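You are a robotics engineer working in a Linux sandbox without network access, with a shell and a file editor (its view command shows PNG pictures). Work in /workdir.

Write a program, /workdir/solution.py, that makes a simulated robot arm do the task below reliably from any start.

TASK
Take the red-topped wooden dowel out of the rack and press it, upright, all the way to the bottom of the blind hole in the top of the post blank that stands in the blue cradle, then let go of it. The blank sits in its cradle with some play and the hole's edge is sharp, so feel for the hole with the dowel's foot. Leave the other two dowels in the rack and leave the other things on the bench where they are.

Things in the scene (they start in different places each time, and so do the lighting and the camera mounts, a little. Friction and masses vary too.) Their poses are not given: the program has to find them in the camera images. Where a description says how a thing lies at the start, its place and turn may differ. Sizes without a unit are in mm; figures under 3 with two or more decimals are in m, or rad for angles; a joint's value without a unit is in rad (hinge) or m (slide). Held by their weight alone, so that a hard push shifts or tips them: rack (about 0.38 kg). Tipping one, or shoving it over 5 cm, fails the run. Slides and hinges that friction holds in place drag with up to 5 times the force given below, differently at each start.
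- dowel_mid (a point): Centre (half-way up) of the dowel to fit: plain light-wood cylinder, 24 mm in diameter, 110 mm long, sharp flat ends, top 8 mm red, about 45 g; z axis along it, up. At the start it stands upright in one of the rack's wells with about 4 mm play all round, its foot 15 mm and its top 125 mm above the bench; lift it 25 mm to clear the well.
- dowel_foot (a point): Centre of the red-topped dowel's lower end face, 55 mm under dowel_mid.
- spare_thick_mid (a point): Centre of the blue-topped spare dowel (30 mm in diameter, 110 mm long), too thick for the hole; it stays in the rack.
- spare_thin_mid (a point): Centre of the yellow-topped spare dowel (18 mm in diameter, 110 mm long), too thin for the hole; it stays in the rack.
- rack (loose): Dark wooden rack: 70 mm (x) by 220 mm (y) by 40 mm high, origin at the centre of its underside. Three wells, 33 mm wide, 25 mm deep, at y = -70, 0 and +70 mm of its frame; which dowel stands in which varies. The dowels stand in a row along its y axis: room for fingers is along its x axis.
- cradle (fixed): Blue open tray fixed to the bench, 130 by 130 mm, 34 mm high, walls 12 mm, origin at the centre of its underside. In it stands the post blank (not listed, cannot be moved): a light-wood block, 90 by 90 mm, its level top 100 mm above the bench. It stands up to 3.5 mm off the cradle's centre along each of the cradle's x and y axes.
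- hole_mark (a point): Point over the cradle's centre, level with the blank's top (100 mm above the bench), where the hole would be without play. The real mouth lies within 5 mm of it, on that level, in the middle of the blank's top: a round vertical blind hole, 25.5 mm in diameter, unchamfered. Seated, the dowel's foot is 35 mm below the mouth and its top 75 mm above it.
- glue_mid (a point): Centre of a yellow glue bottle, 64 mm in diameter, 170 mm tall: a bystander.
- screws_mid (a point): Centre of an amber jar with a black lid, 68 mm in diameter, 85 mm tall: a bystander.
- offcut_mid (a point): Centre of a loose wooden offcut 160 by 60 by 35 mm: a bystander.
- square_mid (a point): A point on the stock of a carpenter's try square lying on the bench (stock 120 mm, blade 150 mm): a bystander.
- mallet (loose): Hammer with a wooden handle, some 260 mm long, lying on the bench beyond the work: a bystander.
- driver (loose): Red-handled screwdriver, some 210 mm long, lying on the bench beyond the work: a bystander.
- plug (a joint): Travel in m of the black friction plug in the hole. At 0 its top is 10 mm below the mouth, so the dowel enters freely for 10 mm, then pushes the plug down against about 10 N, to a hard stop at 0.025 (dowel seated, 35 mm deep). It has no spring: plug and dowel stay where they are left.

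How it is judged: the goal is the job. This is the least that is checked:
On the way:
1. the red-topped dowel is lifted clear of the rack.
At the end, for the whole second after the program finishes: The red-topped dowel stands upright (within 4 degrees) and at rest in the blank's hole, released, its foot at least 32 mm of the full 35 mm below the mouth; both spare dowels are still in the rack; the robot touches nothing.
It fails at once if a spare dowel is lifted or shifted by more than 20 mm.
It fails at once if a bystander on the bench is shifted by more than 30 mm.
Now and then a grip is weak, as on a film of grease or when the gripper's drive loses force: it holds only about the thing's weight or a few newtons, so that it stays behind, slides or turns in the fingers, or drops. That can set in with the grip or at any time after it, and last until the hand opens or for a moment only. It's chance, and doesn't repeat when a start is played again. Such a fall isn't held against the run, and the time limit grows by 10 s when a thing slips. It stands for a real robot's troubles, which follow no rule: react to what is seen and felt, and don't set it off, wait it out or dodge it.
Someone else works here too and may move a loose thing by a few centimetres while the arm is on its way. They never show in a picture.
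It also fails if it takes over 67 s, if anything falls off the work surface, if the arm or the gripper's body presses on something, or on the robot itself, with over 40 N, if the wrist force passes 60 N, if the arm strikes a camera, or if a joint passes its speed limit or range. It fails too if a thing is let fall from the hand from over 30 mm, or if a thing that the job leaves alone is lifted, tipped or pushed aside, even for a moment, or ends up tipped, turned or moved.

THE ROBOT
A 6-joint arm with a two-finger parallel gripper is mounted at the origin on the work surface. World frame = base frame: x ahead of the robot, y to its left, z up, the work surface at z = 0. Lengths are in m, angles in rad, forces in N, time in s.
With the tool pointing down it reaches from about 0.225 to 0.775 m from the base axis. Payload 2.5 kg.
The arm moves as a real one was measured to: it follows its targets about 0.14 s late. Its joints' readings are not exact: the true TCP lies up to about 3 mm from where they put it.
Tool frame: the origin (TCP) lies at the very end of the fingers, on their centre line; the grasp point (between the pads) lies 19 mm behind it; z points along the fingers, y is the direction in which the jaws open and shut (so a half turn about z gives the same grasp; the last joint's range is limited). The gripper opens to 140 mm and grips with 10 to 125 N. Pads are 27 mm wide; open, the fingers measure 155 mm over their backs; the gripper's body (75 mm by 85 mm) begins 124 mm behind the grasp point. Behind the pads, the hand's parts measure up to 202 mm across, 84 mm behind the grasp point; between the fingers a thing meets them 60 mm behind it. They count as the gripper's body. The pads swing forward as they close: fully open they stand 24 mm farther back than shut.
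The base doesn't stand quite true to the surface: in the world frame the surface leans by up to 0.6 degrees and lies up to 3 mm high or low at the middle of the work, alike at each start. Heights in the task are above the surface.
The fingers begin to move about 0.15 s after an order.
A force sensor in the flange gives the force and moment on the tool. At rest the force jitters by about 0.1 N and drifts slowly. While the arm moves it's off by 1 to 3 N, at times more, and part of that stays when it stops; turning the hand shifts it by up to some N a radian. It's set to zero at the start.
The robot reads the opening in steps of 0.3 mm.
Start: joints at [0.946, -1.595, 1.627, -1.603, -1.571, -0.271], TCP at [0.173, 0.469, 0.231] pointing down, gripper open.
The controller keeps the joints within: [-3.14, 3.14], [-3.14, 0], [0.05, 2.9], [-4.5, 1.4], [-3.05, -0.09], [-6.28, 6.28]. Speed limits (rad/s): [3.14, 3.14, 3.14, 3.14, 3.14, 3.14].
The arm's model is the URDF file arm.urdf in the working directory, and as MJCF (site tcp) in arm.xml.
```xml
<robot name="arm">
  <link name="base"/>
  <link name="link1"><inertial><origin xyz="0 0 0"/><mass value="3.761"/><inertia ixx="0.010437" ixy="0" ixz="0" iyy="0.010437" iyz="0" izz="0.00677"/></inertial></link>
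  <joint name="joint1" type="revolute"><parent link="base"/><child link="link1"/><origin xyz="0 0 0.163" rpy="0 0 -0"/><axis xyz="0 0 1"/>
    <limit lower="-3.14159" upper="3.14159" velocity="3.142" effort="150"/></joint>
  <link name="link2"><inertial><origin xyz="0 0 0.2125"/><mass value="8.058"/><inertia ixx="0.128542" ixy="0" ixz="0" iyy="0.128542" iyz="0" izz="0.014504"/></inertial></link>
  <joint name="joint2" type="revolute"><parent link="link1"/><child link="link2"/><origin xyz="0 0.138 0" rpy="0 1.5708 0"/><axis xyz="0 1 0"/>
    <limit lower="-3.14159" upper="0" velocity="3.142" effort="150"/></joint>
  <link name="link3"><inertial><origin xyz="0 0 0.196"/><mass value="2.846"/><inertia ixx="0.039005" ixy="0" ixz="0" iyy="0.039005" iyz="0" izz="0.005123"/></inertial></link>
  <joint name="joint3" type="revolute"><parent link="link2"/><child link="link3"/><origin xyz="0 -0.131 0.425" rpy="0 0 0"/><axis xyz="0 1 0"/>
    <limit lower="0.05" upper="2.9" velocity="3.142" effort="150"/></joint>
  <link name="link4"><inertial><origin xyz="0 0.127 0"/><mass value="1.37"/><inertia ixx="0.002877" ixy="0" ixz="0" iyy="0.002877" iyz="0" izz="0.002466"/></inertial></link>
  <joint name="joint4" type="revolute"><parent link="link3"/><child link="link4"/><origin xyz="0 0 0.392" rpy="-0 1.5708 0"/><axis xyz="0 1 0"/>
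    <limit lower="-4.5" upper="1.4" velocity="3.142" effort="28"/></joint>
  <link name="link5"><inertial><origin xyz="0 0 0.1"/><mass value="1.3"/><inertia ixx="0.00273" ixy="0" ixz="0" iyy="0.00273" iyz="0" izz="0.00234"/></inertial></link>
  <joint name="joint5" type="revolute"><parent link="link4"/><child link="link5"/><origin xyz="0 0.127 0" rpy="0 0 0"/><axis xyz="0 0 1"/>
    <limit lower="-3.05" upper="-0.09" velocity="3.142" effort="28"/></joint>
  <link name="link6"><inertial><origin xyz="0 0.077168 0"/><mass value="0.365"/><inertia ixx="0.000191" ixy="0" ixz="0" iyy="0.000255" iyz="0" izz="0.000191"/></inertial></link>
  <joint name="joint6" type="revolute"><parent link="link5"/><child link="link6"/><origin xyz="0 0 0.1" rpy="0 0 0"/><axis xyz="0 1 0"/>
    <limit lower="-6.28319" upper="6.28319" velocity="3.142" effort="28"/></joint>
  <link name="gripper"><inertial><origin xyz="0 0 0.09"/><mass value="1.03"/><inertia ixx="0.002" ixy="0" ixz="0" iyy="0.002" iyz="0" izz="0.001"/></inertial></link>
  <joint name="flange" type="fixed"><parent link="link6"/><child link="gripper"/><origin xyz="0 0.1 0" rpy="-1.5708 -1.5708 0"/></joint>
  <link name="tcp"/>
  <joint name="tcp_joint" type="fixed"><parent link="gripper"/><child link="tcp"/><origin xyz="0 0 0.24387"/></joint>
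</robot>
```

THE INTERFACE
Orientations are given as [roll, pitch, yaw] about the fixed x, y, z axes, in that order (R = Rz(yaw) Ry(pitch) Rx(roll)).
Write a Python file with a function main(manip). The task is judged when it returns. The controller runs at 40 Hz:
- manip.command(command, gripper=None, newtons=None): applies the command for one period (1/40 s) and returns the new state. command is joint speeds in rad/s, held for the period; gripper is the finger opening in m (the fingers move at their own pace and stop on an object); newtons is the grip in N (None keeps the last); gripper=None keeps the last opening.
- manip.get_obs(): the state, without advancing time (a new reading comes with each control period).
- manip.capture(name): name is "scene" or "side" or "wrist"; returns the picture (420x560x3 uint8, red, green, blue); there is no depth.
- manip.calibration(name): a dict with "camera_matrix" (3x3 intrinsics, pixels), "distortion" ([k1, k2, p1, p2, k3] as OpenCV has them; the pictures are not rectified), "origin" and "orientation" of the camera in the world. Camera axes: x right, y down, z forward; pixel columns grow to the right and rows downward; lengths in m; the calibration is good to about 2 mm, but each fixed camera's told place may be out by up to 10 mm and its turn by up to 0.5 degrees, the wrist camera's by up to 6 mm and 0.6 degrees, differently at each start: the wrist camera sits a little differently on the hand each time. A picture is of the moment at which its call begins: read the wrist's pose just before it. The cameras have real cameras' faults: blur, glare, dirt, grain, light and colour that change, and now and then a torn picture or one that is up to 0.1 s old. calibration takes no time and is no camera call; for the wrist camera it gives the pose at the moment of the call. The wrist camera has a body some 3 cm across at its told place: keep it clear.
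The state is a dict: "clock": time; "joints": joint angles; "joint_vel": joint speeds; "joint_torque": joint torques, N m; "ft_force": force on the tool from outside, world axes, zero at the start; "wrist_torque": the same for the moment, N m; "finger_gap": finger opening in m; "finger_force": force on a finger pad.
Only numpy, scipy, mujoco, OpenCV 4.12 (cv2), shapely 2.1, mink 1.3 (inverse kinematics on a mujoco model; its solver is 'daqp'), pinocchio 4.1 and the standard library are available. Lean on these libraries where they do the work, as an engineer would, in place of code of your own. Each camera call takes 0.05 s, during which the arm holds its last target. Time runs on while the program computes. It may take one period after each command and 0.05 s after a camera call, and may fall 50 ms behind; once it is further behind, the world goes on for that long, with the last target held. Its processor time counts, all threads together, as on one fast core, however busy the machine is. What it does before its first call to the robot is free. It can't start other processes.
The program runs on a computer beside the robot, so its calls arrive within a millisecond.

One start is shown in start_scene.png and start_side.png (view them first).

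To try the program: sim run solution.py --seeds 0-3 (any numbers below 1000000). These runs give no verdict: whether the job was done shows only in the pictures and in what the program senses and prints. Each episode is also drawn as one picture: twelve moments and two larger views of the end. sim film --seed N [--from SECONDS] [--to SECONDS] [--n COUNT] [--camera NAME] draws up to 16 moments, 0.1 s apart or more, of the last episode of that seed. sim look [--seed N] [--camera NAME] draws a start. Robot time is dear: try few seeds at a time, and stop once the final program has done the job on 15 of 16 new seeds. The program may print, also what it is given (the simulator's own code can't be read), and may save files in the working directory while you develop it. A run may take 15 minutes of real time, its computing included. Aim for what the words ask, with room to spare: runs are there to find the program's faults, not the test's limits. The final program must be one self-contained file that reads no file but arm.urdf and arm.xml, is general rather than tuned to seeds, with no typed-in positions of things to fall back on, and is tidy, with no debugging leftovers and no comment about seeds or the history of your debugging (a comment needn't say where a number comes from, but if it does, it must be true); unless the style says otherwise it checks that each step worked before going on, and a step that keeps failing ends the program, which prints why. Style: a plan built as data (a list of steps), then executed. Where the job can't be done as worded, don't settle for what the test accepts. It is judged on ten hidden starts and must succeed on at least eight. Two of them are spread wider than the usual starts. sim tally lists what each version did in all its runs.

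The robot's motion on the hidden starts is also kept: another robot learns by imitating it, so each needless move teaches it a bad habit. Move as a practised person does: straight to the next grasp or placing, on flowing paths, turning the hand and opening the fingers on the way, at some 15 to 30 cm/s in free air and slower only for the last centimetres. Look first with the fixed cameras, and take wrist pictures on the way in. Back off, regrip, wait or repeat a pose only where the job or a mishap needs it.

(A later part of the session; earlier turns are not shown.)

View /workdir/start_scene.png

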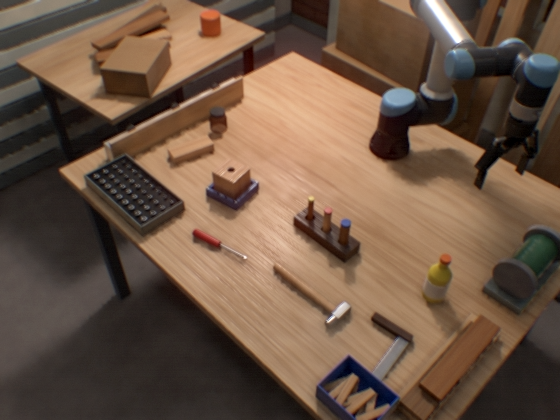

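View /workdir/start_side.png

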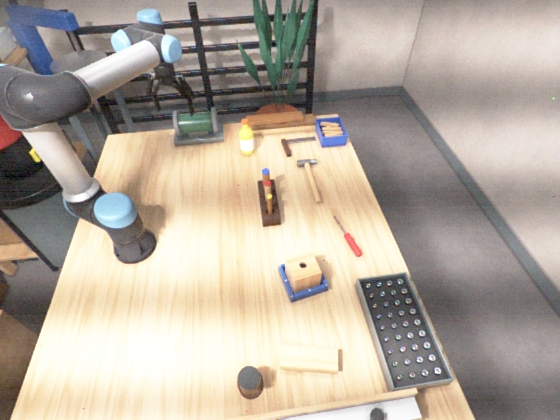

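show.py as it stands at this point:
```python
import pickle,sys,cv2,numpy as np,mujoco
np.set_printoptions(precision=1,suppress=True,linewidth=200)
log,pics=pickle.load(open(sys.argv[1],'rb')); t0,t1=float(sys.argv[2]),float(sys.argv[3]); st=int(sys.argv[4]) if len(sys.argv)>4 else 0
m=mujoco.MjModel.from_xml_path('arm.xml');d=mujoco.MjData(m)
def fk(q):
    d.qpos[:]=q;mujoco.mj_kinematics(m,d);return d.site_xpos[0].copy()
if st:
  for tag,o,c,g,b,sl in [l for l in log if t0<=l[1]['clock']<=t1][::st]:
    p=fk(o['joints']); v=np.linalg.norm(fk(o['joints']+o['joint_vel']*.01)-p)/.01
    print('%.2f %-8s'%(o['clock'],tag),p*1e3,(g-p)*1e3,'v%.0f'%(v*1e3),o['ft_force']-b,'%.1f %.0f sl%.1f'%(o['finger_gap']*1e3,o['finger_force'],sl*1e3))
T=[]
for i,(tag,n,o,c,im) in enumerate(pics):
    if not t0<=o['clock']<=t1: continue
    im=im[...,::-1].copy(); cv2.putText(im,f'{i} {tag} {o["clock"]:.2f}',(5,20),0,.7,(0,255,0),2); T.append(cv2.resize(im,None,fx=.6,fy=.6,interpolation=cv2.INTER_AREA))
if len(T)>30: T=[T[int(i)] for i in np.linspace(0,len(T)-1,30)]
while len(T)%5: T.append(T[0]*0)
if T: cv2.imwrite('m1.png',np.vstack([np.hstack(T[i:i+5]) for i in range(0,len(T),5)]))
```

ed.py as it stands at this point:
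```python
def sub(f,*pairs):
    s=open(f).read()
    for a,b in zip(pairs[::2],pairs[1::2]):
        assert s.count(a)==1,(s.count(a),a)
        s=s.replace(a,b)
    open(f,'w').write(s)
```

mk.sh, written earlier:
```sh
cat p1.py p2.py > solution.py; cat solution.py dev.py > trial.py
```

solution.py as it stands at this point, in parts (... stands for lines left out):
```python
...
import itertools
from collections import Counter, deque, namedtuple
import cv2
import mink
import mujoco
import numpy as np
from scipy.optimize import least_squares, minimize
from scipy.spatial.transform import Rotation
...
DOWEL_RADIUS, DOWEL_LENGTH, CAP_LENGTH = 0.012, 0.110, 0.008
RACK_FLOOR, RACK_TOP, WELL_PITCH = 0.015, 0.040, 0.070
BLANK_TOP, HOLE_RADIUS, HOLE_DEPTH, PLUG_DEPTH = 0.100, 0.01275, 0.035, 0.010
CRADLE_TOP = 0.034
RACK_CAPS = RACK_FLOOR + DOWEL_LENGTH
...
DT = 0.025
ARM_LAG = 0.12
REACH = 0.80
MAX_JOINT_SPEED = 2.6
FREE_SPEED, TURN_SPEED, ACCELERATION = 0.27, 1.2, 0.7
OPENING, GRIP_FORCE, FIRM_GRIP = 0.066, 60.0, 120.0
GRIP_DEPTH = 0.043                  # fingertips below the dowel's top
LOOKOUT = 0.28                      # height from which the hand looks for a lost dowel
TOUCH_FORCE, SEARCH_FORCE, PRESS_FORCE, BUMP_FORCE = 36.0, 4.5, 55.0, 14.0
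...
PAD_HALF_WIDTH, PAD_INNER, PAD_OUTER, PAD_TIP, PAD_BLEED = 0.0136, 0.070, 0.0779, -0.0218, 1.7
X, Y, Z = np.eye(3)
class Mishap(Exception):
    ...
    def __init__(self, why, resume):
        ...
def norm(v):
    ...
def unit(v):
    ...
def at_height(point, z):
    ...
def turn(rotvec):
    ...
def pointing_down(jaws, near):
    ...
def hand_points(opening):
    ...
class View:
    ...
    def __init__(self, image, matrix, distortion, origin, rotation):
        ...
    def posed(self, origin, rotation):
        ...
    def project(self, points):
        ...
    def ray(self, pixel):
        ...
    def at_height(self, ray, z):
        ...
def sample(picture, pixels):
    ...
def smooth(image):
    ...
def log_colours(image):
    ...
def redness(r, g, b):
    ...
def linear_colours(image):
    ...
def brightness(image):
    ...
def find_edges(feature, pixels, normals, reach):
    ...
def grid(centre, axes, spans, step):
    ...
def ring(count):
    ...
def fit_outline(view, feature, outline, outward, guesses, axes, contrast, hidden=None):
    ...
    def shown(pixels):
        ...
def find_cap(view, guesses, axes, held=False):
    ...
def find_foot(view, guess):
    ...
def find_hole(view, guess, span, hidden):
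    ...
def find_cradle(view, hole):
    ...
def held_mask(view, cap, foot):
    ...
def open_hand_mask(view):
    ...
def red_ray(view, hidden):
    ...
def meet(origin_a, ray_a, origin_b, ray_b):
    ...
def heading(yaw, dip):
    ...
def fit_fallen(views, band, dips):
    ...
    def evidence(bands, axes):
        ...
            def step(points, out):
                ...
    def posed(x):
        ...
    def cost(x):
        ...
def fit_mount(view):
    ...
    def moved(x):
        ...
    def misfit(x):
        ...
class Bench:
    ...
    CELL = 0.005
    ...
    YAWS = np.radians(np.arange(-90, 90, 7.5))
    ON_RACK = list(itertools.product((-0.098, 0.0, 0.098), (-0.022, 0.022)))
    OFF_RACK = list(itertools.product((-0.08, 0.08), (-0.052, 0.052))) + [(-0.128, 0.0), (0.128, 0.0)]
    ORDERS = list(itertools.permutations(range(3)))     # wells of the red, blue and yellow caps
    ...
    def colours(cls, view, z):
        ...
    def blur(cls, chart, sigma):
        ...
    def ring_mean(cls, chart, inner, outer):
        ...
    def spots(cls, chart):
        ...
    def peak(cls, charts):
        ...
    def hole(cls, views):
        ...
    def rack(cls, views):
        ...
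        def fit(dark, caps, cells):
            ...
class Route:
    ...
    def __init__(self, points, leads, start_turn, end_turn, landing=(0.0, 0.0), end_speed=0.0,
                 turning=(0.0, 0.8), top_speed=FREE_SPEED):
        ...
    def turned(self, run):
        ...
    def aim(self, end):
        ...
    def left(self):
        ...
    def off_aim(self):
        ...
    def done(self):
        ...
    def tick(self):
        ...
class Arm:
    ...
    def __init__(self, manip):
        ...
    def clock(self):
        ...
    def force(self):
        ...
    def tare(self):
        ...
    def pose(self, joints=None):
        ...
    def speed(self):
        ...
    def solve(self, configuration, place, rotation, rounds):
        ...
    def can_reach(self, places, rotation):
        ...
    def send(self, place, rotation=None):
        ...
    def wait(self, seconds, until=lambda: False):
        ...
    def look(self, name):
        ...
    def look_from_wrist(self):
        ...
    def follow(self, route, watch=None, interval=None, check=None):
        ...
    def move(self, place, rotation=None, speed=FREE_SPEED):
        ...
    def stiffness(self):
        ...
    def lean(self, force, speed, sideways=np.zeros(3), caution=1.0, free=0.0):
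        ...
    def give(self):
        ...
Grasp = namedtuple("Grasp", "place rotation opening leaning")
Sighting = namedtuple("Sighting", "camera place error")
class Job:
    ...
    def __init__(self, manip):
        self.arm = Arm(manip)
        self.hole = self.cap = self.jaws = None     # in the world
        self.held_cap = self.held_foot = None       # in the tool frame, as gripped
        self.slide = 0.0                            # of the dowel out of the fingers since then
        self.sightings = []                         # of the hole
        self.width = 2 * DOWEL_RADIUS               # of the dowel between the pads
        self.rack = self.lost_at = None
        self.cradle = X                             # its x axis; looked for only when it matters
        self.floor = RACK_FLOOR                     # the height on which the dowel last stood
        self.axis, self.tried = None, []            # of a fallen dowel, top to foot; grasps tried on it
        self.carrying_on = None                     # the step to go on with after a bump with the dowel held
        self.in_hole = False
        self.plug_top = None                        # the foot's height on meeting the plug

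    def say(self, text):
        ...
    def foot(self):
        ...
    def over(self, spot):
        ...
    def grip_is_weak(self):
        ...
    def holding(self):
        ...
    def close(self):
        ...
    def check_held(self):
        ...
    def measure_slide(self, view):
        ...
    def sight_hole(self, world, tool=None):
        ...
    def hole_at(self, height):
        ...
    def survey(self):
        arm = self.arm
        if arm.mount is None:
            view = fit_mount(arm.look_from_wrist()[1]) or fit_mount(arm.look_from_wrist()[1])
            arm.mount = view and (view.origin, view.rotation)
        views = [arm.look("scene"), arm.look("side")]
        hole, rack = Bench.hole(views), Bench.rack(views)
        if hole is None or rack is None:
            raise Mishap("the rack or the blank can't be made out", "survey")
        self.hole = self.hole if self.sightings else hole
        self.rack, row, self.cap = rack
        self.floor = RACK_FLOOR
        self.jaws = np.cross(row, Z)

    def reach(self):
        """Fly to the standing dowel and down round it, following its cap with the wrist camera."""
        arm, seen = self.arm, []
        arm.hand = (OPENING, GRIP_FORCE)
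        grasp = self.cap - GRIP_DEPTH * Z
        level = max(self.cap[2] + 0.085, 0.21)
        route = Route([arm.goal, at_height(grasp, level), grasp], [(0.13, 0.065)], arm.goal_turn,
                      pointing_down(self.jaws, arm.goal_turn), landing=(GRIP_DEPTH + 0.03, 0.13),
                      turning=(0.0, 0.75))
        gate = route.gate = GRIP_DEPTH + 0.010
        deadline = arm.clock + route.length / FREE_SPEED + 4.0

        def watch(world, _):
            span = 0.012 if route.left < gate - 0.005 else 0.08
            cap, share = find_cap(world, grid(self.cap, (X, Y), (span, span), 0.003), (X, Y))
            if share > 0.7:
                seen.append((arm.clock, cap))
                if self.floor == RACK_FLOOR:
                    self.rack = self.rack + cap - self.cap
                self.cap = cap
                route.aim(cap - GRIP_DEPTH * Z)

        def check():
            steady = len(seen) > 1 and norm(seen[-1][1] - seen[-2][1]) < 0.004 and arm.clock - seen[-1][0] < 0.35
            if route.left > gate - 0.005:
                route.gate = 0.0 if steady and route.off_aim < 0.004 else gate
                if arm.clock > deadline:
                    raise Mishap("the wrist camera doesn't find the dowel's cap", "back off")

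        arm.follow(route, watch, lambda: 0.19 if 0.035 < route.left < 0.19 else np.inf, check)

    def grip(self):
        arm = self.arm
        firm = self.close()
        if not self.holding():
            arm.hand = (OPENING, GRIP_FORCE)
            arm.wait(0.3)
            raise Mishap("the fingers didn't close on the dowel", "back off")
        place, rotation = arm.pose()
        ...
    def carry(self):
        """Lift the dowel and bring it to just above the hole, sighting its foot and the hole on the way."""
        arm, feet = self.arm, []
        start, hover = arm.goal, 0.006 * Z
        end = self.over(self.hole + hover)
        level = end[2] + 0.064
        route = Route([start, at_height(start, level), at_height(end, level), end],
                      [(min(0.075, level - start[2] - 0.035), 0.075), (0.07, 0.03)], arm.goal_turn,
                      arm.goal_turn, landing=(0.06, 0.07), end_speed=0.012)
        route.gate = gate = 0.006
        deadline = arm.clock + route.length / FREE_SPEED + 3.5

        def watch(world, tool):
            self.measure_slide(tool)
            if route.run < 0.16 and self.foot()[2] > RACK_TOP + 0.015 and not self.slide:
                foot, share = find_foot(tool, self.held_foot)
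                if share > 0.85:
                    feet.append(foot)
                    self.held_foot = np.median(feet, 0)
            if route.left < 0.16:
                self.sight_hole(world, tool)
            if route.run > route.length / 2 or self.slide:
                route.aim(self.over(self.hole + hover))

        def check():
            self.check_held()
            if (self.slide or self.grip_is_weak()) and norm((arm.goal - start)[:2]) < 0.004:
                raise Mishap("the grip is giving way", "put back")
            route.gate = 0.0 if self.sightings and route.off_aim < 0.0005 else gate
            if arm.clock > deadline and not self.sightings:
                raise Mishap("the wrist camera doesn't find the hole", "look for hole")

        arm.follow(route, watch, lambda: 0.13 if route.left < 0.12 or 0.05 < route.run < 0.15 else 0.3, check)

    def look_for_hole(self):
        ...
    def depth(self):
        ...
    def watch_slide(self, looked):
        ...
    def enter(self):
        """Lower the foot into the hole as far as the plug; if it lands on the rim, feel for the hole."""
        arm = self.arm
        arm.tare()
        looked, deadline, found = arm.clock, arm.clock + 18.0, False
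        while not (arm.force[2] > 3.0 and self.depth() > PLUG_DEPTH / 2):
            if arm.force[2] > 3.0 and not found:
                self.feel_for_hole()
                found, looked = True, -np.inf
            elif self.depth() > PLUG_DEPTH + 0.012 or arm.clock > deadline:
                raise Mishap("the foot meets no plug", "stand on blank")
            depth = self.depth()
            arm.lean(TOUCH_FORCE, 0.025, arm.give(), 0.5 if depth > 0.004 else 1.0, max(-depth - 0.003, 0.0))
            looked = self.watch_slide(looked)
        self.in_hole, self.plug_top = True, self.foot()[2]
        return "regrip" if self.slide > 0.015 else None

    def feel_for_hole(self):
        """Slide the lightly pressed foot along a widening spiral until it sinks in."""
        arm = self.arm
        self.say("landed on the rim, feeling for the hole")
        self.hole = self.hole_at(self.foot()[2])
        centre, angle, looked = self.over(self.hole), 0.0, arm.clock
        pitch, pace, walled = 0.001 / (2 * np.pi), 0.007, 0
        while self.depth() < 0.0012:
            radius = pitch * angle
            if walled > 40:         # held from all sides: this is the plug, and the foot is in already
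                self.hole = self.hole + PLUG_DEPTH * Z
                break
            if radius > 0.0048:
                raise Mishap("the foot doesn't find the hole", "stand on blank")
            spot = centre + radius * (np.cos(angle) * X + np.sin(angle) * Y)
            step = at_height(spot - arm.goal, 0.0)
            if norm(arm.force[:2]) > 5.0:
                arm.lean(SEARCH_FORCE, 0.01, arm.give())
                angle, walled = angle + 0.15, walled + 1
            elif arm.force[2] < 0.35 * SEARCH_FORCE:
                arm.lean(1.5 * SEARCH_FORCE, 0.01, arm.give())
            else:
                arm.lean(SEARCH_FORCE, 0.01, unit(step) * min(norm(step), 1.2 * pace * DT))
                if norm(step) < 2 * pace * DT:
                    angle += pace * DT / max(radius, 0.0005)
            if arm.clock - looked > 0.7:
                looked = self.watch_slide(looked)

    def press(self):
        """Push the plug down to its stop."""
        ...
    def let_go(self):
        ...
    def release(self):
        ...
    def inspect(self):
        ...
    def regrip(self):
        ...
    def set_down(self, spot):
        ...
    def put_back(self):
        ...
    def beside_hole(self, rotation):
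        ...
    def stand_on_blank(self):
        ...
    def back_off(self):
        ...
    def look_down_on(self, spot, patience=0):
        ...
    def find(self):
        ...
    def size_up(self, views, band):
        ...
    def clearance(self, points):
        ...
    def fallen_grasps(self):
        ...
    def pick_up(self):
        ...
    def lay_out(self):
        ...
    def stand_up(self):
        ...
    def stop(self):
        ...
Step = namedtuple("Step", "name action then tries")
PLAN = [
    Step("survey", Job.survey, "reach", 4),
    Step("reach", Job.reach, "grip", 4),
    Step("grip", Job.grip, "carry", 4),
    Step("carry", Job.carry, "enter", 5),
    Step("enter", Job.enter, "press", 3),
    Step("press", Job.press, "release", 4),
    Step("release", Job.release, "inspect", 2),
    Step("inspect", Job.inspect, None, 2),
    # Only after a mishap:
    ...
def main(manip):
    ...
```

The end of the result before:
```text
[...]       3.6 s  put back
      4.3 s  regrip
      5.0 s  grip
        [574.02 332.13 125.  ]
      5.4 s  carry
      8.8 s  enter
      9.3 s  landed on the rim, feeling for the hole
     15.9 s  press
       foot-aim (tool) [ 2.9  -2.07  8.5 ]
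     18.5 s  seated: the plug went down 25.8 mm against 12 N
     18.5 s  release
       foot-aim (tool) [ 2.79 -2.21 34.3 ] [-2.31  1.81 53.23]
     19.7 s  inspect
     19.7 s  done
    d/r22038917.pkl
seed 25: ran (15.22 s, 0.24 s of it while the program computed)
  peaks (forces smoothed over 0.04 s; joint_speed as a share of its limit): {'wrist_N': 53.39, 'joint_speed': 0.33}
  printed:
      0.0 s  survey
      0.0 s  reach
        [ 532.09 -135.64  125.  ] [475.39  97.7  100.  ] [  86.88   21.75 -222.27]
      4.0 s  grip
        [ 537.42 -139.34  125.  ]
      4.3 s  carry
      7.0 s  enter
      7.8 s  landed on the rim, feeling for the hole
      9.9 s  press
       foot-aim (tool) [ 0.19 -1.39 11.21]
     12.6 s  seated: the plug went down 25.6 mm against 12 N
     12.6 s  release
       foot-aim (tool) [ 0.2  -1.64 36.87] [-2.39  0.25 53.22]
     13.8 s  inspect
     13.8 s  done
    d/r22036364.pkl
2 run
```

```bash
cd /workdir; python show.py d/r22031662.pkl 8.4 16 6; cp m1.png m2.png; python show.py d/r22023531.pkl 4.4 10.3
```

View /workdir/m1.png

View /workdir/m2.png

```text
8.40 enter    [475.  234.6 167.9] [ 0.   0.  -1.5] v12 [ 0.2 -0.2  0.2] 23.9 3 sl0.0
8.60 enter    [475.1 234.6 165.9] [ 0.   0.  -1.8] v12 [ 0.3 -0.   0.2] 23.9 3 sl0.0
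8.75 landed o [475.2 234.7 164.3] [-0.3 -0.6  0.1] v2 [-1.1  1.   7.1] 23.9 4 sl0.0
8.90 landed o [475.1 234.4 164.6] [-0.3 -0.1 -0.2] v1 [-0.1  1.2  2.8] 23.9 3 sl0.0
9.05 landed o [474.9 234.1 164.7] [-0.3 -0.6 -0.3] v3 [0.7 0.3 3.6] 23.9 3 sl0.0
9.20 landed o [475.1 233.7 164.7] [ 0.5 -0.2 -0.4] v6 [-0.3  0.9  4.5] 23.9 3 sl0.0
9.35 landed o [475.7 233.8 164.7] [ 0.2  0.6 -0.3] v4 [-1.1  0.1  5. ] 23.9 3 sl0.0
9.55 landed o [475.9 234.6 164.6] [-0.6  0.6 -0.3] v5 [ 0.  -0.6  3. ] 23.9 3 sl0.0
9.70 landed o [475.3 235.1 164.6] [-1.1  0.1 -0.3] v6 [ 0.4 -0.3  3.1] 23.9 3 sl0.0
9.85 landed o [474.4 235.  164.5] [-0.9 -0.6 -0.3] v6 [ 0.6 -0.   3.1] 23.9 3 sl0.0
10.00 landed o [473.8 234.3 164.5] [-0.3 -1.  -0.4] v8 [-0.2  0.5  5. ] 23.9 4 sl0.0
10.20 landed o [474.  233.2 164.5] [ 0.2 -0.6 -0.4] v4 [-0.1  1.3  5.4] 23.9 4 sl0.0
10.35 landed o [474.5 232.7 164.6] [ 0.6 -0.4 -0.4] v6 [-0.4  0.4  4.7] 23.9 4 sl0.0
10.50 landed o [475.4 232.5 164.6] [ 0.7  0.1 -0.3] v6 [-0.7  0.5  5. ] 23.9 4 sl0.0
10.65 landed o [476.3 232.8 164.6] [ 0.5  0.6 -0.3] v7 [-1.1 -0.3  4.7] 23.9 3 sl0.0
10.80 landed o [476.9 233.6 164.5] [ 0.   0.9 -0.3] v6 [-0.6 -0.9  3.7] 23.9 3 sl0.0
11.00 landed o [477.  234.7 164.4] [-0.4  0.7 -0.3] v5 [-0.  -1.1  3. ] 23.9 3 sl0.0
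11.15 landed o [476.6 235.5 164.3] [-0.9  0.6 -0.3] v7 [ 0.5 -0.9  3.1] 23.9 3 sl0.0
11.30 landed o [475.8 236.1 164.3] [-1.1  0.2 -0.3] v8 [ 0.8 -0.5  3.4] 23.9 3 sl0.0
11.45 landed o [474.8 236.2 164.2] [-1.1 -0.2 -0.3] v6 [ 1.1 -0.1  2.5] 23.9 3 sl0.0
11.65 landed o [473.6 235.8 164.1] [-0.7 -0.5 -0.3] v7 [-0.4 -0.1  4.6] 23.9 3 sl0.0
11.80 landed o [473.1 235.3 164.2] [-0.7 -0.9 -0.4] v6 [1.2 0.5 4.2] 23.9 3 sl0.0
11.95 landed o [472.8 234.3 164.2] [-0.3 -1.  -0.4] v6 [0.4 0.7 5.2] 23.9 3 sl0.0
12.10 landed o [472.8 233.3 164.2] [ 0.1 -1.  -0.4] v7 [0.2 1.2 4.9] 23.9 3 sl0.0
12.25 landed o [473.2 232.4 164.2] [ 0.5 -0.8 -0.3] v5 [-0.6  0.9  4.9] 23.9 4 sl0.0
12.45 landed o [474.1 231.7 164.2] [ 0.6 -0.4 -0.3] v6 [-0.6  1.   4.7] 23.9 4 sl0.0
12.60 landed o [475.  231.5 164.2] [ 0.8 -0.1 -0.3] v7 [-0.7  0.6  4.4] 23.9 4 sl0.0
12.75 landed o [476.  231.5 164.2] [ 0.7  0.3 -0.3] v7 [-1.1  0.2  4.9] 23.9 4 sl0.0
12.90 landed o [476.9 231.9 164.2] [ 0.5  0.6 -0.3] v7 [-1.2 -0.3  4.7] 23.9 4 sl0.0
13.10 landed o [477.8 232.9 164.2] [ 0.1  0.6 -0.3] v5 [-1.2 -0.3  4. ] 23.9 3 sl0.0
13.25 landed o [478.  233.6 164.2] [-0.1  0.9 -0.3] v7 [-0.5 -0.9  4. ] 23.9 3 sl0.0
13.40 landed o [478.  234.6 164.1] [-0.4  0.9 -0.3] v7 [-0.4 -1.2  3.1] 23.9 3 sl0.0
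13.55 landed o [477.8 235.6 164. ] [-0.7  0.8 -0.3] v7 [ 0.2 -1.2  3. ] 23.9 3 sl0.0
13.70 landed o [477.2 236.4 164. ] [-1.   0.6 -0.4] v7 [ 0.5 -0.8  2.8] 23.9 3 sl0.0
13.90 landed o [476.2 237.  163.9] [-1.   0.2 -0.4] v6 [ 0.5 -1.3  3.1] 23.9 3 sl0.0
14.05 landed o [475.2 237.3 163.7] [-1.1 -0.  -0.4] v9 [ 0.3 -0.8  2.9] 23.9 3 sl0.0
14.20 landed o [474.2 237.2 163.6] [-0.9 -0.2 -0.9] v6 [ 0.7 -0.3  2.3] 23.9 3 sl0.0
14.40 landed o [473.9 237.1 162.5] [-0.6 -0.2 -2.3] v13 [0.5 0.9 7.2] 23.9 4 sl0.0
14.55 landed o [473.8 237.1 160.6] [-0.5 -0.2 -2.1] v11 [1.  1.1 7.6] 23.9 4 sl0.0
14.75 press    [473.9 237.2 158.4] [-0.5 -0.2 -3.3] v19 [0.4 0.9 7.5] 23.9 4 sl0.0
14.95 press    [473.9 237.2 154.9] [-0.5 -0.2 -3.1] v12 [1.2 1.1 8.3] 23.9 4 sl0.0
15.10 press    [473.9 237.3 151.7] [-0.6 -0.3 -4.5] v27 [0.7 1.  8.7] 23.9 5 sl0.0
15.30 regrip   [473.9 237.3 146.9] [-0.5 -0.3  1.6] v2 [1.1 1.7 8.7] 23.9 5 sl-4.4
15.45 regrip   [473.4 237.  148.8] [-0.  -0.   0.9] v12 [ 0.1 -0.   1.1] 39.8 0 sl-4.4
15.60 regrip   [473.3 237.5 150.7] [0.  1.2 2.8] v25 [-0.3 -0.1  0.1] 64.0 0 sl-4.4
15.75 regrip   [473.4 238.7 153.3] [-0.   0.2  0.5] v8 [-0.1 -0.3  0.2] 64.0 0 sl-4.4
16.00 back off [473.3 238.9 153.8] [0.  0.  1.3] v2 [-0.3 -0.4 -0.4] 64.0 0 sl-4.4
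```

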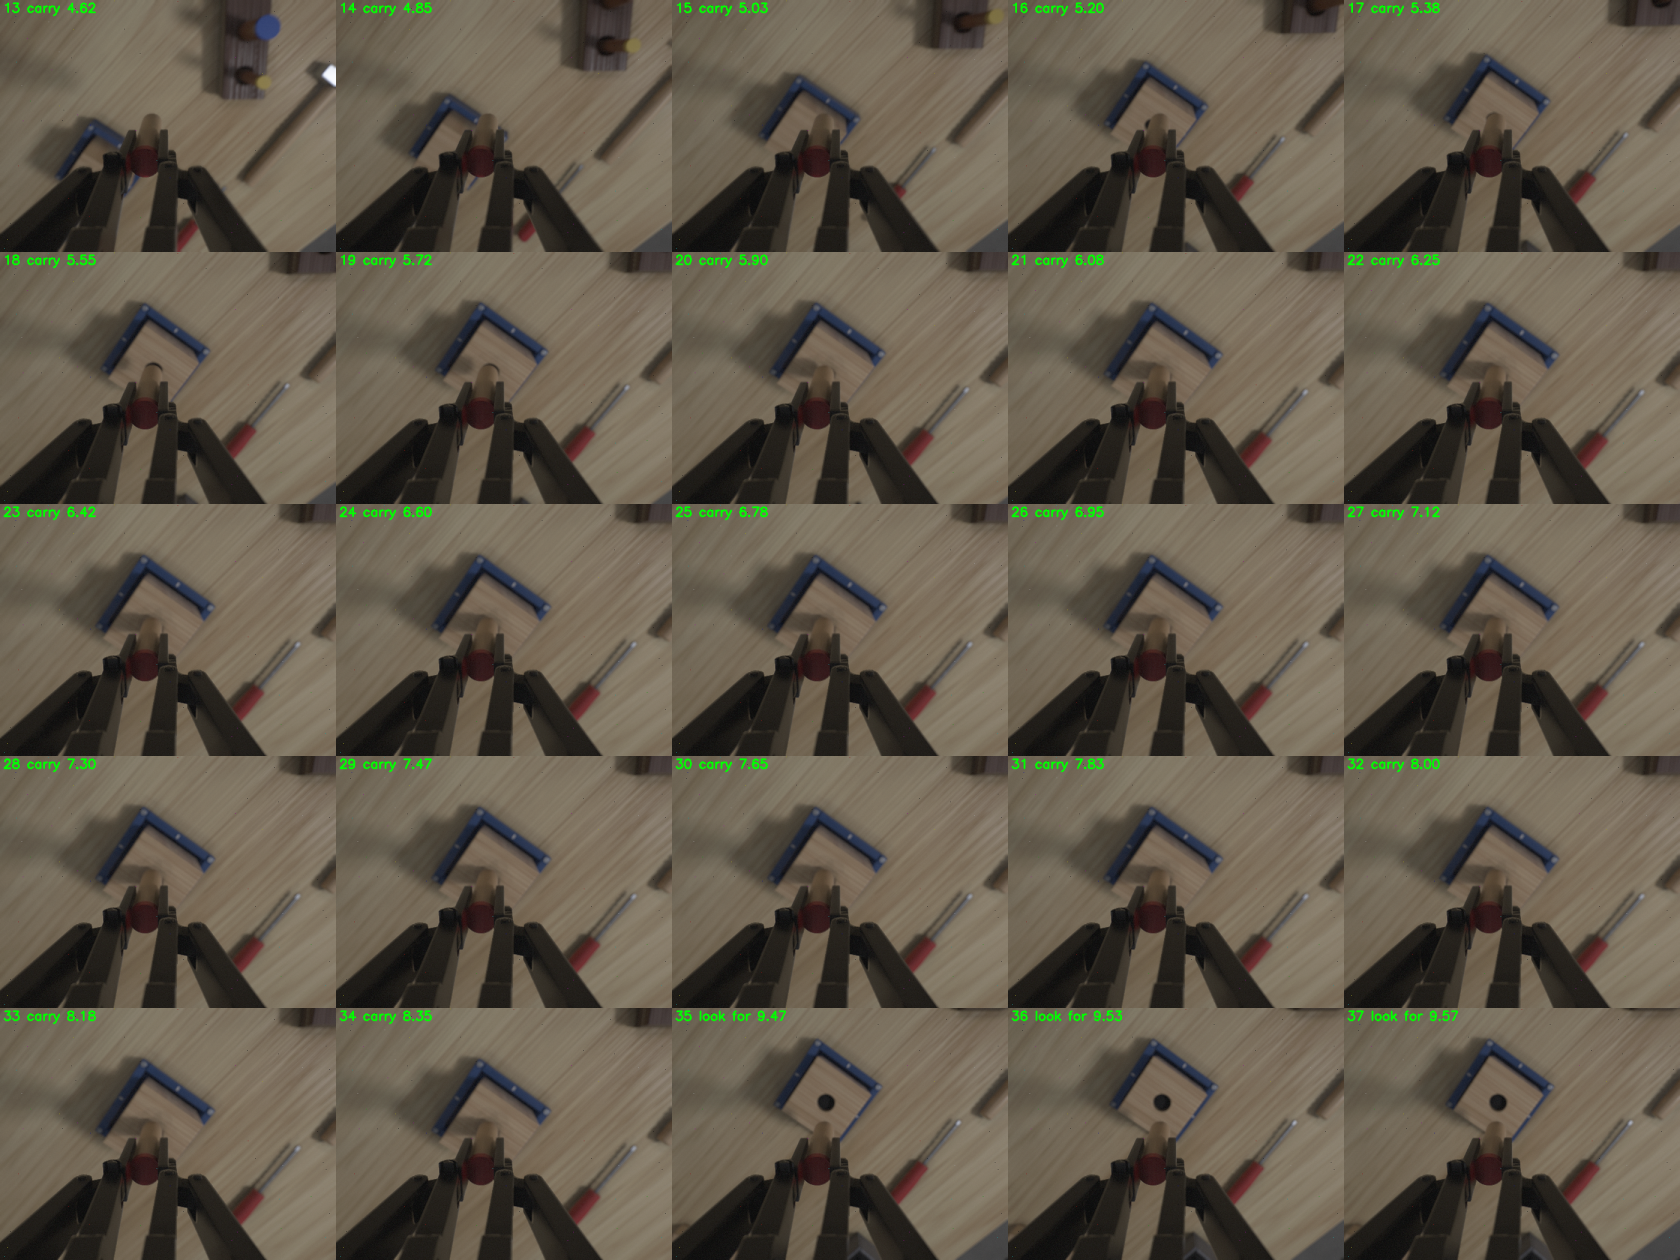

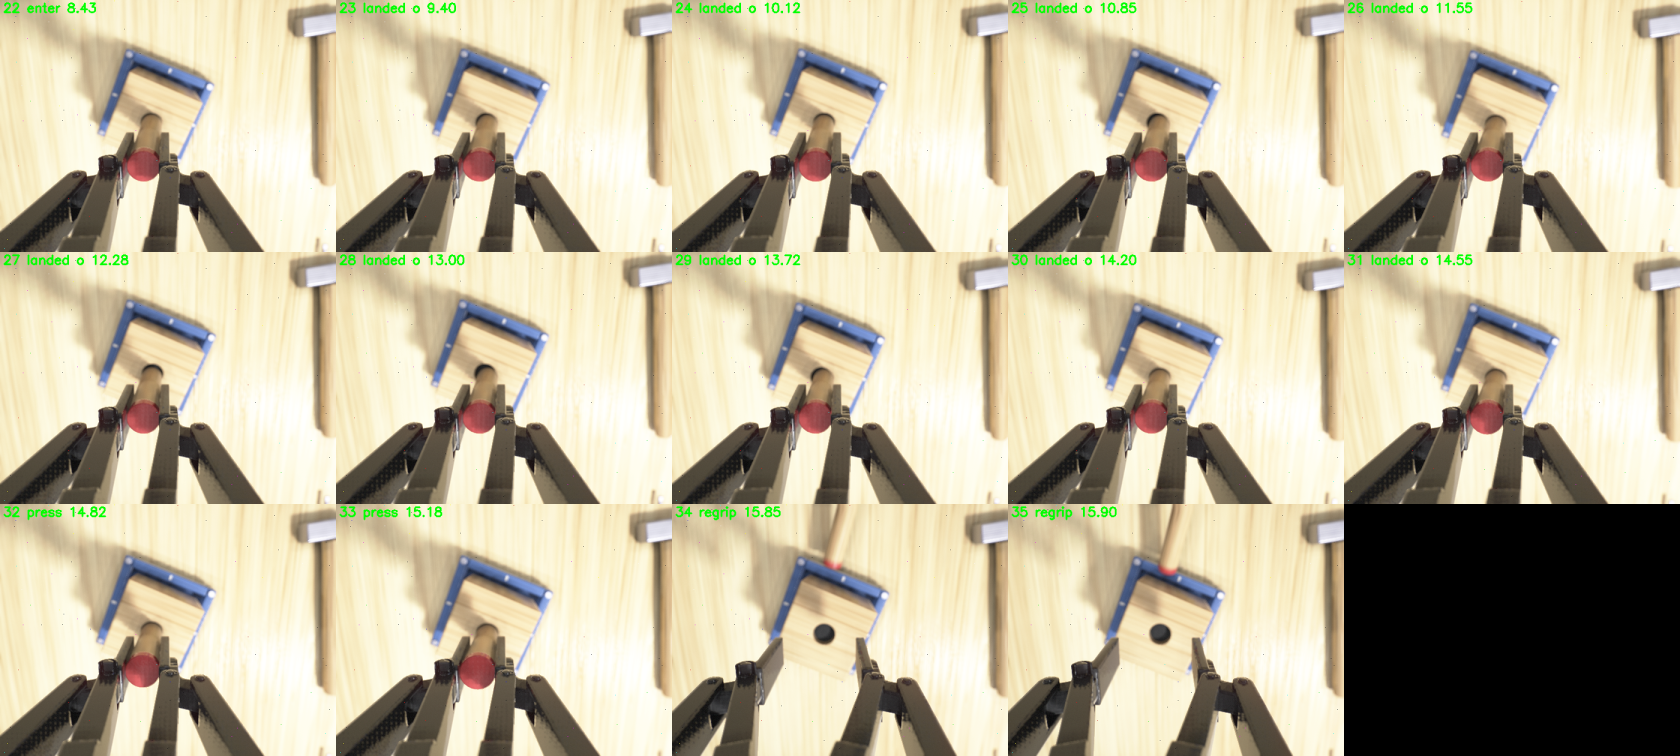

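```bash
cd /workdir; python - <<'E'
from ed import sub
sub('p2.py','''        arm.follow(route, watch, lambda: 0.19 if 0.035 < route.left < 0.19 else np.inf, check)
''','''        arm.follow(route, watch, lambda: 0.19 if 0.035 < route.left < 0.19 else np.inf, check)
        if self.surveyed is not None and not self.sightings and norm(self.cap - self.surveyed) < 0.025:
            self.hole = self.hole + 0.6 * (self.cap - self.surveyed)    # the fixed cameras err alike at both
        self.surveyed = None
''','''        self.floor = RACK_FLOOR
        self.jaws =''','''        self.surveyed, self.floor = self.cap, RACK_FLOOR
        self.jaws =''','''        self.rack = self.lost_at = None
''','''        self.rack = self.lost_at = None
        self.surveyed = None                        # the cap's place by the fixed cameras
''','''        route.gate = gate = 0.006
        deadline = arm.clock + route.length / FREE_SPEED + 3.5
''','''        deadline = arm.clock + route.length / FREE_SPEED + 3.0
''','''            if route.run > route.length / 2 or self.slide:
                route.aim(self.over(self.hole + hover))
''','''            if route.run > route.length / 2 or self.slide:
                peek = 0.012 if route.left < 0.045 and not self.sightings else 0.0      # round the dowel
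                route.aim(self.over(self.hole + hover - peek * arm.goal_turn[:, 0]))
''','''            route.gate = 0.0 if self.sightings and route.off_aim < 0.0005 else gate
''','''            route.gate = 0.025 if not self.sightings else 0.006 if route.off_aim > 0.0005 else 0.0
''','''            if radius > 0.0048:
''','''            if self.grip_is_weak():
                raise Mishap("the grip is too weak to feel with", "stand on blank")
            if radius > 0.0048:
''','''            if walled > 40:         # held from all sides: this is the plug, and the foot is in already
                self.hole = self.hole + PLUG_DEPTH * Z
                break
''','''            if walled > 40:         # held from all sides: this is the plug, and the foot is in already
                self.hole = self.hole + PLUG_DEPTH * Z
                return
''','''                looked = self.watch_slide(looked)

    def press''','''                looked = self.watch_slide(looked)
        if arm.force[2] > 0.5 * SEARCH_FORCE and norm(arm.force[:2]) < 3.0:
            raise Mishap("the dowel gives way instead of sinking in", "stand on blank")

    def press''')
E
sh mk.sh; sim run trial.py --seeds 22,26-32 | grep -v -e drawn -e survey -e inspect -e printed
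```

```text
seed 22: ran (11.19 s, 0.14 s of it while the program computed)
  peaks (forces smoothed over 0.04 s; joint_speed as a share of its limit): {'wrist_N': 25.09, 'joint_speed': 0.54}
      0.0 s  reach
        [466.8  303.94 125.  ] [504.88 -97.44 100.  ] [  86.6    17.11 -225.08]
      2.6 s  grip
        [467.25 291.73 125.  ]
      3.0 s  carry
      6.3 s  enter
       aim foot [ 0.24  0.33 67.19] cap [ -0.05   0.62 -42.81] hole [ 510.08 -102.75  100.  ] [((-0.0, -0.0), 0.5), ((-0.1, 0.3), 0.4), ((0.2, -0.6), 0.5)]
      7.4 s  press
       foot-aim (tool) [-0.1  -0.03  8.3 ]
      8.6 s  seated: the plug went down 25.0 mm against 12 N
      8.6 s  release
       foot-aim (tool) [-0.65 -0.06 33.33] [-4.14  0.87 26.5 ]
      9.8 s  done
    d/r22046224.pkl
seed 26: ran (14.07 s, 0.27 s of it while the program computed)
  peaks (forces smoothed over 0.04 s; joint_speed as a share of its limit): {'wrist_N': 27.64, 'joint_speed': 0.27}
      0.0 s  reach
        [669.32 155.54 125.  ] [ 541.23 -170.65  100.  ] [  89.05   18.39 -221.69]
      3.5 s  grip
        [657.31 149.87 125.  ]
      3.9 s  carry
      4.2 s  carry: the grip is giving way
      4.2 s  put back
      4.7 s  regrip
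      5.5 s  grip
        [657.84 149.95 125.  ]
      5.9 s  carry
      9.1 s  enter
       aim foot [-0.69 -0.26 67.27] cap [ -0.38   0.16 -42.73] hole [ 536.77 -180.97  100.  ] [((-0.3, -0.5), 0.9), ((0.0, 0.1), 0.4), ((0.0, -0.1), 0.7)]
     10.2 s  press
       foot-aim (tool) [-0.02 -0.05  9.22]
     11.4 s  seated: the plug went down 25.1 mm against 12 N
     11.4 s  release
       foot-aim (tool) [-0.6   0.18 34.38] [-5.17  1.59 28.83]
     12.6 s  done
    d/r22049638.pkl
seed 27: ran (11.64 s, 0.19 s of it while the program computed)
  peaks (forces smoothed over 0.04 s; joint_speed as a share of its limit): {'wrist_N': 33.47, 'joint_speed': 0.31}
      0.0 s  reach
        [563.08 201.84 125.  ] [ 484.42 -142.93  100.  ] [  84.31   14.07 -225.33]
      3.2 s  grip
        [552.33 200.55 125.  ]
      3.5 s  carry
      6.6 s  enter
       aim foot [-0.46  0.62 67.21] cap [ -0.61  -0.02 -42.79] hole [ 478.96 -146.67  100.  ] [((0.1, -0.3), 1.0), ((-0.0, 0.3), 0.7), ((-0.0, -0.1), 0.7)]
      7.8 s  press
       foot-aim (tool) [-0.24  0.14  9.25]
      9.1 s  seated: the plug went down 24.6 mm against 13 N
      9.1 s  release
       foot-aim (tool) [-0.72  0.4  34.06] [-7.56  3.23 36.29]
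     10.3 s  done
    d/r22046941.pkl
seed 28: ran (11.89 s, 0.12 s of it while the program computed)
  peaks (forces smoothed over 0.04 s; joint_speed as a share of its limit): {'wrist_N': 27.03, 'joint_speed': 0.5}
      0.0 s  reach
        [542.23 -76.67 125.  ] [555.   202.95 100.  ] [  82.31   20.22 -225.16]
      3.8 s  grip
        [542.01 -87.38 125.  ]
      4.1 s  carry
      7.0 s  enter
       aim foot [ 1.12  0.4  67.2 ] cap [  0.38   0.18 -42.8 ] hole [553.19 198.68 100.  ] [((-0.9, 1.8), 2.4), ((-0.7, 1.1), 1.8), ((-0.3, 1.0), 1.2), ((-0.1, 0.2), 0.6), ((-0.1, 0.1), 0.4), ((0.1, -0.2), 0.4), ((0.3, -0.6), 0.6)]
      8.1 s  press
       foot-aim (tool) [-0.08  0.04 11.34]
      9.4 s  seated: the plug went down 25.0 mm against 12 N
      9.4 s  release
       foot-aim (tool) [-0.47  0.16 36.41] [-5.85 -1.97 29.26]
     10.5 s  done
    d/r22046986.pkl
seed 29: ran (11.9 s, 0.05 s of it while the program computed)
  peaks (forces smoothed over 0.04 s; joint_speed as a share of its limit): {'wrist_N': 26.8, 'joint_speed': 0.39}
      0.0 s  reach
        [620.39 136.3  125.  ] [554.11 -78.04 100.  ] [  87.69   17.87 -220.17]
      3.4 s  grip
        [612.08 133.79 125.  ]
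      3.7 s  carry
      6.3 s  enter
       aim foot [ 0.68  0.51 67.2 ] cap [  0.68   0.51 -42.8 ] hole [545.91 -76.76 100.  ] [((-0.8, 0.7), 0.7), ((-2.4, -2.0), 0.4), ((0.1, 0.0), 0.4), ((0.2, 0.1), 0.4), ((0.1, -0.4), 0.7)]
      6.7 s  landed on the rim, feeling for the hole
      8.1 s  press
       foot-aim (tool) [ 0.55 -0.13  9.27]
      9.4 s  seated: the plug went down 25.2 mm against 13 N
      9.4 s  release
       foot-aim (tool) [ 0.1   0.2  34.53] [-4.76  2.08 28.84]
     10.6 s  done
    d/r22050162.pkl
seed 30: ran (14.96 s, 0.51 s of it while the program computed)
  peaks (forces smoothed over 0.04 s; joint_speed as a share of its limit): {'wrist_N': 27.13, 'joint_speed': 0.25}
      0.0 s  reach
        [ 510.   -280.53  125.  ] [415.   218.22 100.  ] [  87.82   17.99 -225.22]
      5.0 s  grip
        [ 512.36 -285.55  125.  ]
      5.4 s  carry
      9.0 s  enter
       aim foot [ 0.04  0.01 67.19] cap [  0.04   0.01 -42.81] hole [413.97 219.32 100.  ] [((-0.7, 1.5), 1.9), ((-0.2, 0.8), 1.3), ((-0.0, 0.3), 0.7), ((0.1, 0.1), 0.4), ((0.1, -0.0), 0.4), ((-0.4, -0.5), 0.5), ((-0.9, -1.4), 1.0)]
      9.8 s  landed on the rim, feeling for the hole
     11.0 s  press
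       foot-aim (tool) [-0.42  0.   12.37]
     12.4 s  seated: the plug went down 25.0 mm against 13 N
     12.4 s  release
       foot-aim (tool) [-0.16  0.21 37.41] [-5.27 -1.03 28.55]
     13.6 s  done
    d/r22051604.pkl
seed 31: ran (12.22 s, 0.52 s of it while the program computed)
  peaks (forces smoothed over 0.04 s; joint_speed as a share of its limit): {'wrist_N': 23.57, 'joint_speed': 0.22}
      0.0 s  reach
        [566.95 259.65 125.  ] [ 576.96 -281.96  100.  ] [  81.38   12.58 -222.8 ]
      3.4 s  grip
        [572.73 269.23 125.  ]
      3.7 s  carry
      7.5 s  enter
       aim foot [ 0.04  0.19 67.2 ] cap [ -0.05   0.13 -42.8 ] hole [ 579.77 -269.7   100.  ] [((0.0, 0.0), 0.4), ((0.0, 0.2), 0.4), ((-0.1, -0.5), 0.5)]
      8.5 s  press
       foot-aim (tool) [-0.11  0.1   7.99]
      9.7 s  seated: the plug went down 24.9 mm against 13 N
      9.7 s  release
       foot-aim (tool) [-0.46  0.22 33.01] [-4.5   2.04 25.68]
     10.9 s  done
    d/r22051115.pkl
seed 32: ran (11.82 s)
  peaks (forces smoothed over 0.04 s; joint_speed as a share of its limit): {'wrist_N': 27.34, 'joint_speed': 0.25}
      0.0 s  reach
        [598.32 270.   125.  ] [ 620.01 -184.99  100.  ] [  83.93   17.92 -220.47]
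      3.0 s  grip
        [600.69 274.3  125.  ]
      3.3 s  carry
      6.8 s  enter
       aim foot [ 0.47 -0.14 67.2 ] cap [ -0.01   0.12 -42.8 ] hole [ 625.42 -184.59  100.  ] [((-0.1, 0.1), 0.7), ((0.1, 0.2), 0.5), ((-0.0, -0.3), 0.5)]
      7.1 s  landed on the rim, feeling for the hole
      8.1 s  press
       foot-aim (tool) [0.32 0.13 8.19]
      9.3 s  seated: the plug went down 25.1 mm against 13 N
      9.3 s  release
       foot-aim (tool) [ 0.06  0.39 33.36] [-5.27  2.14 29.59]
     10.5 s  done
    d/r22052780.pkl
8 run
```

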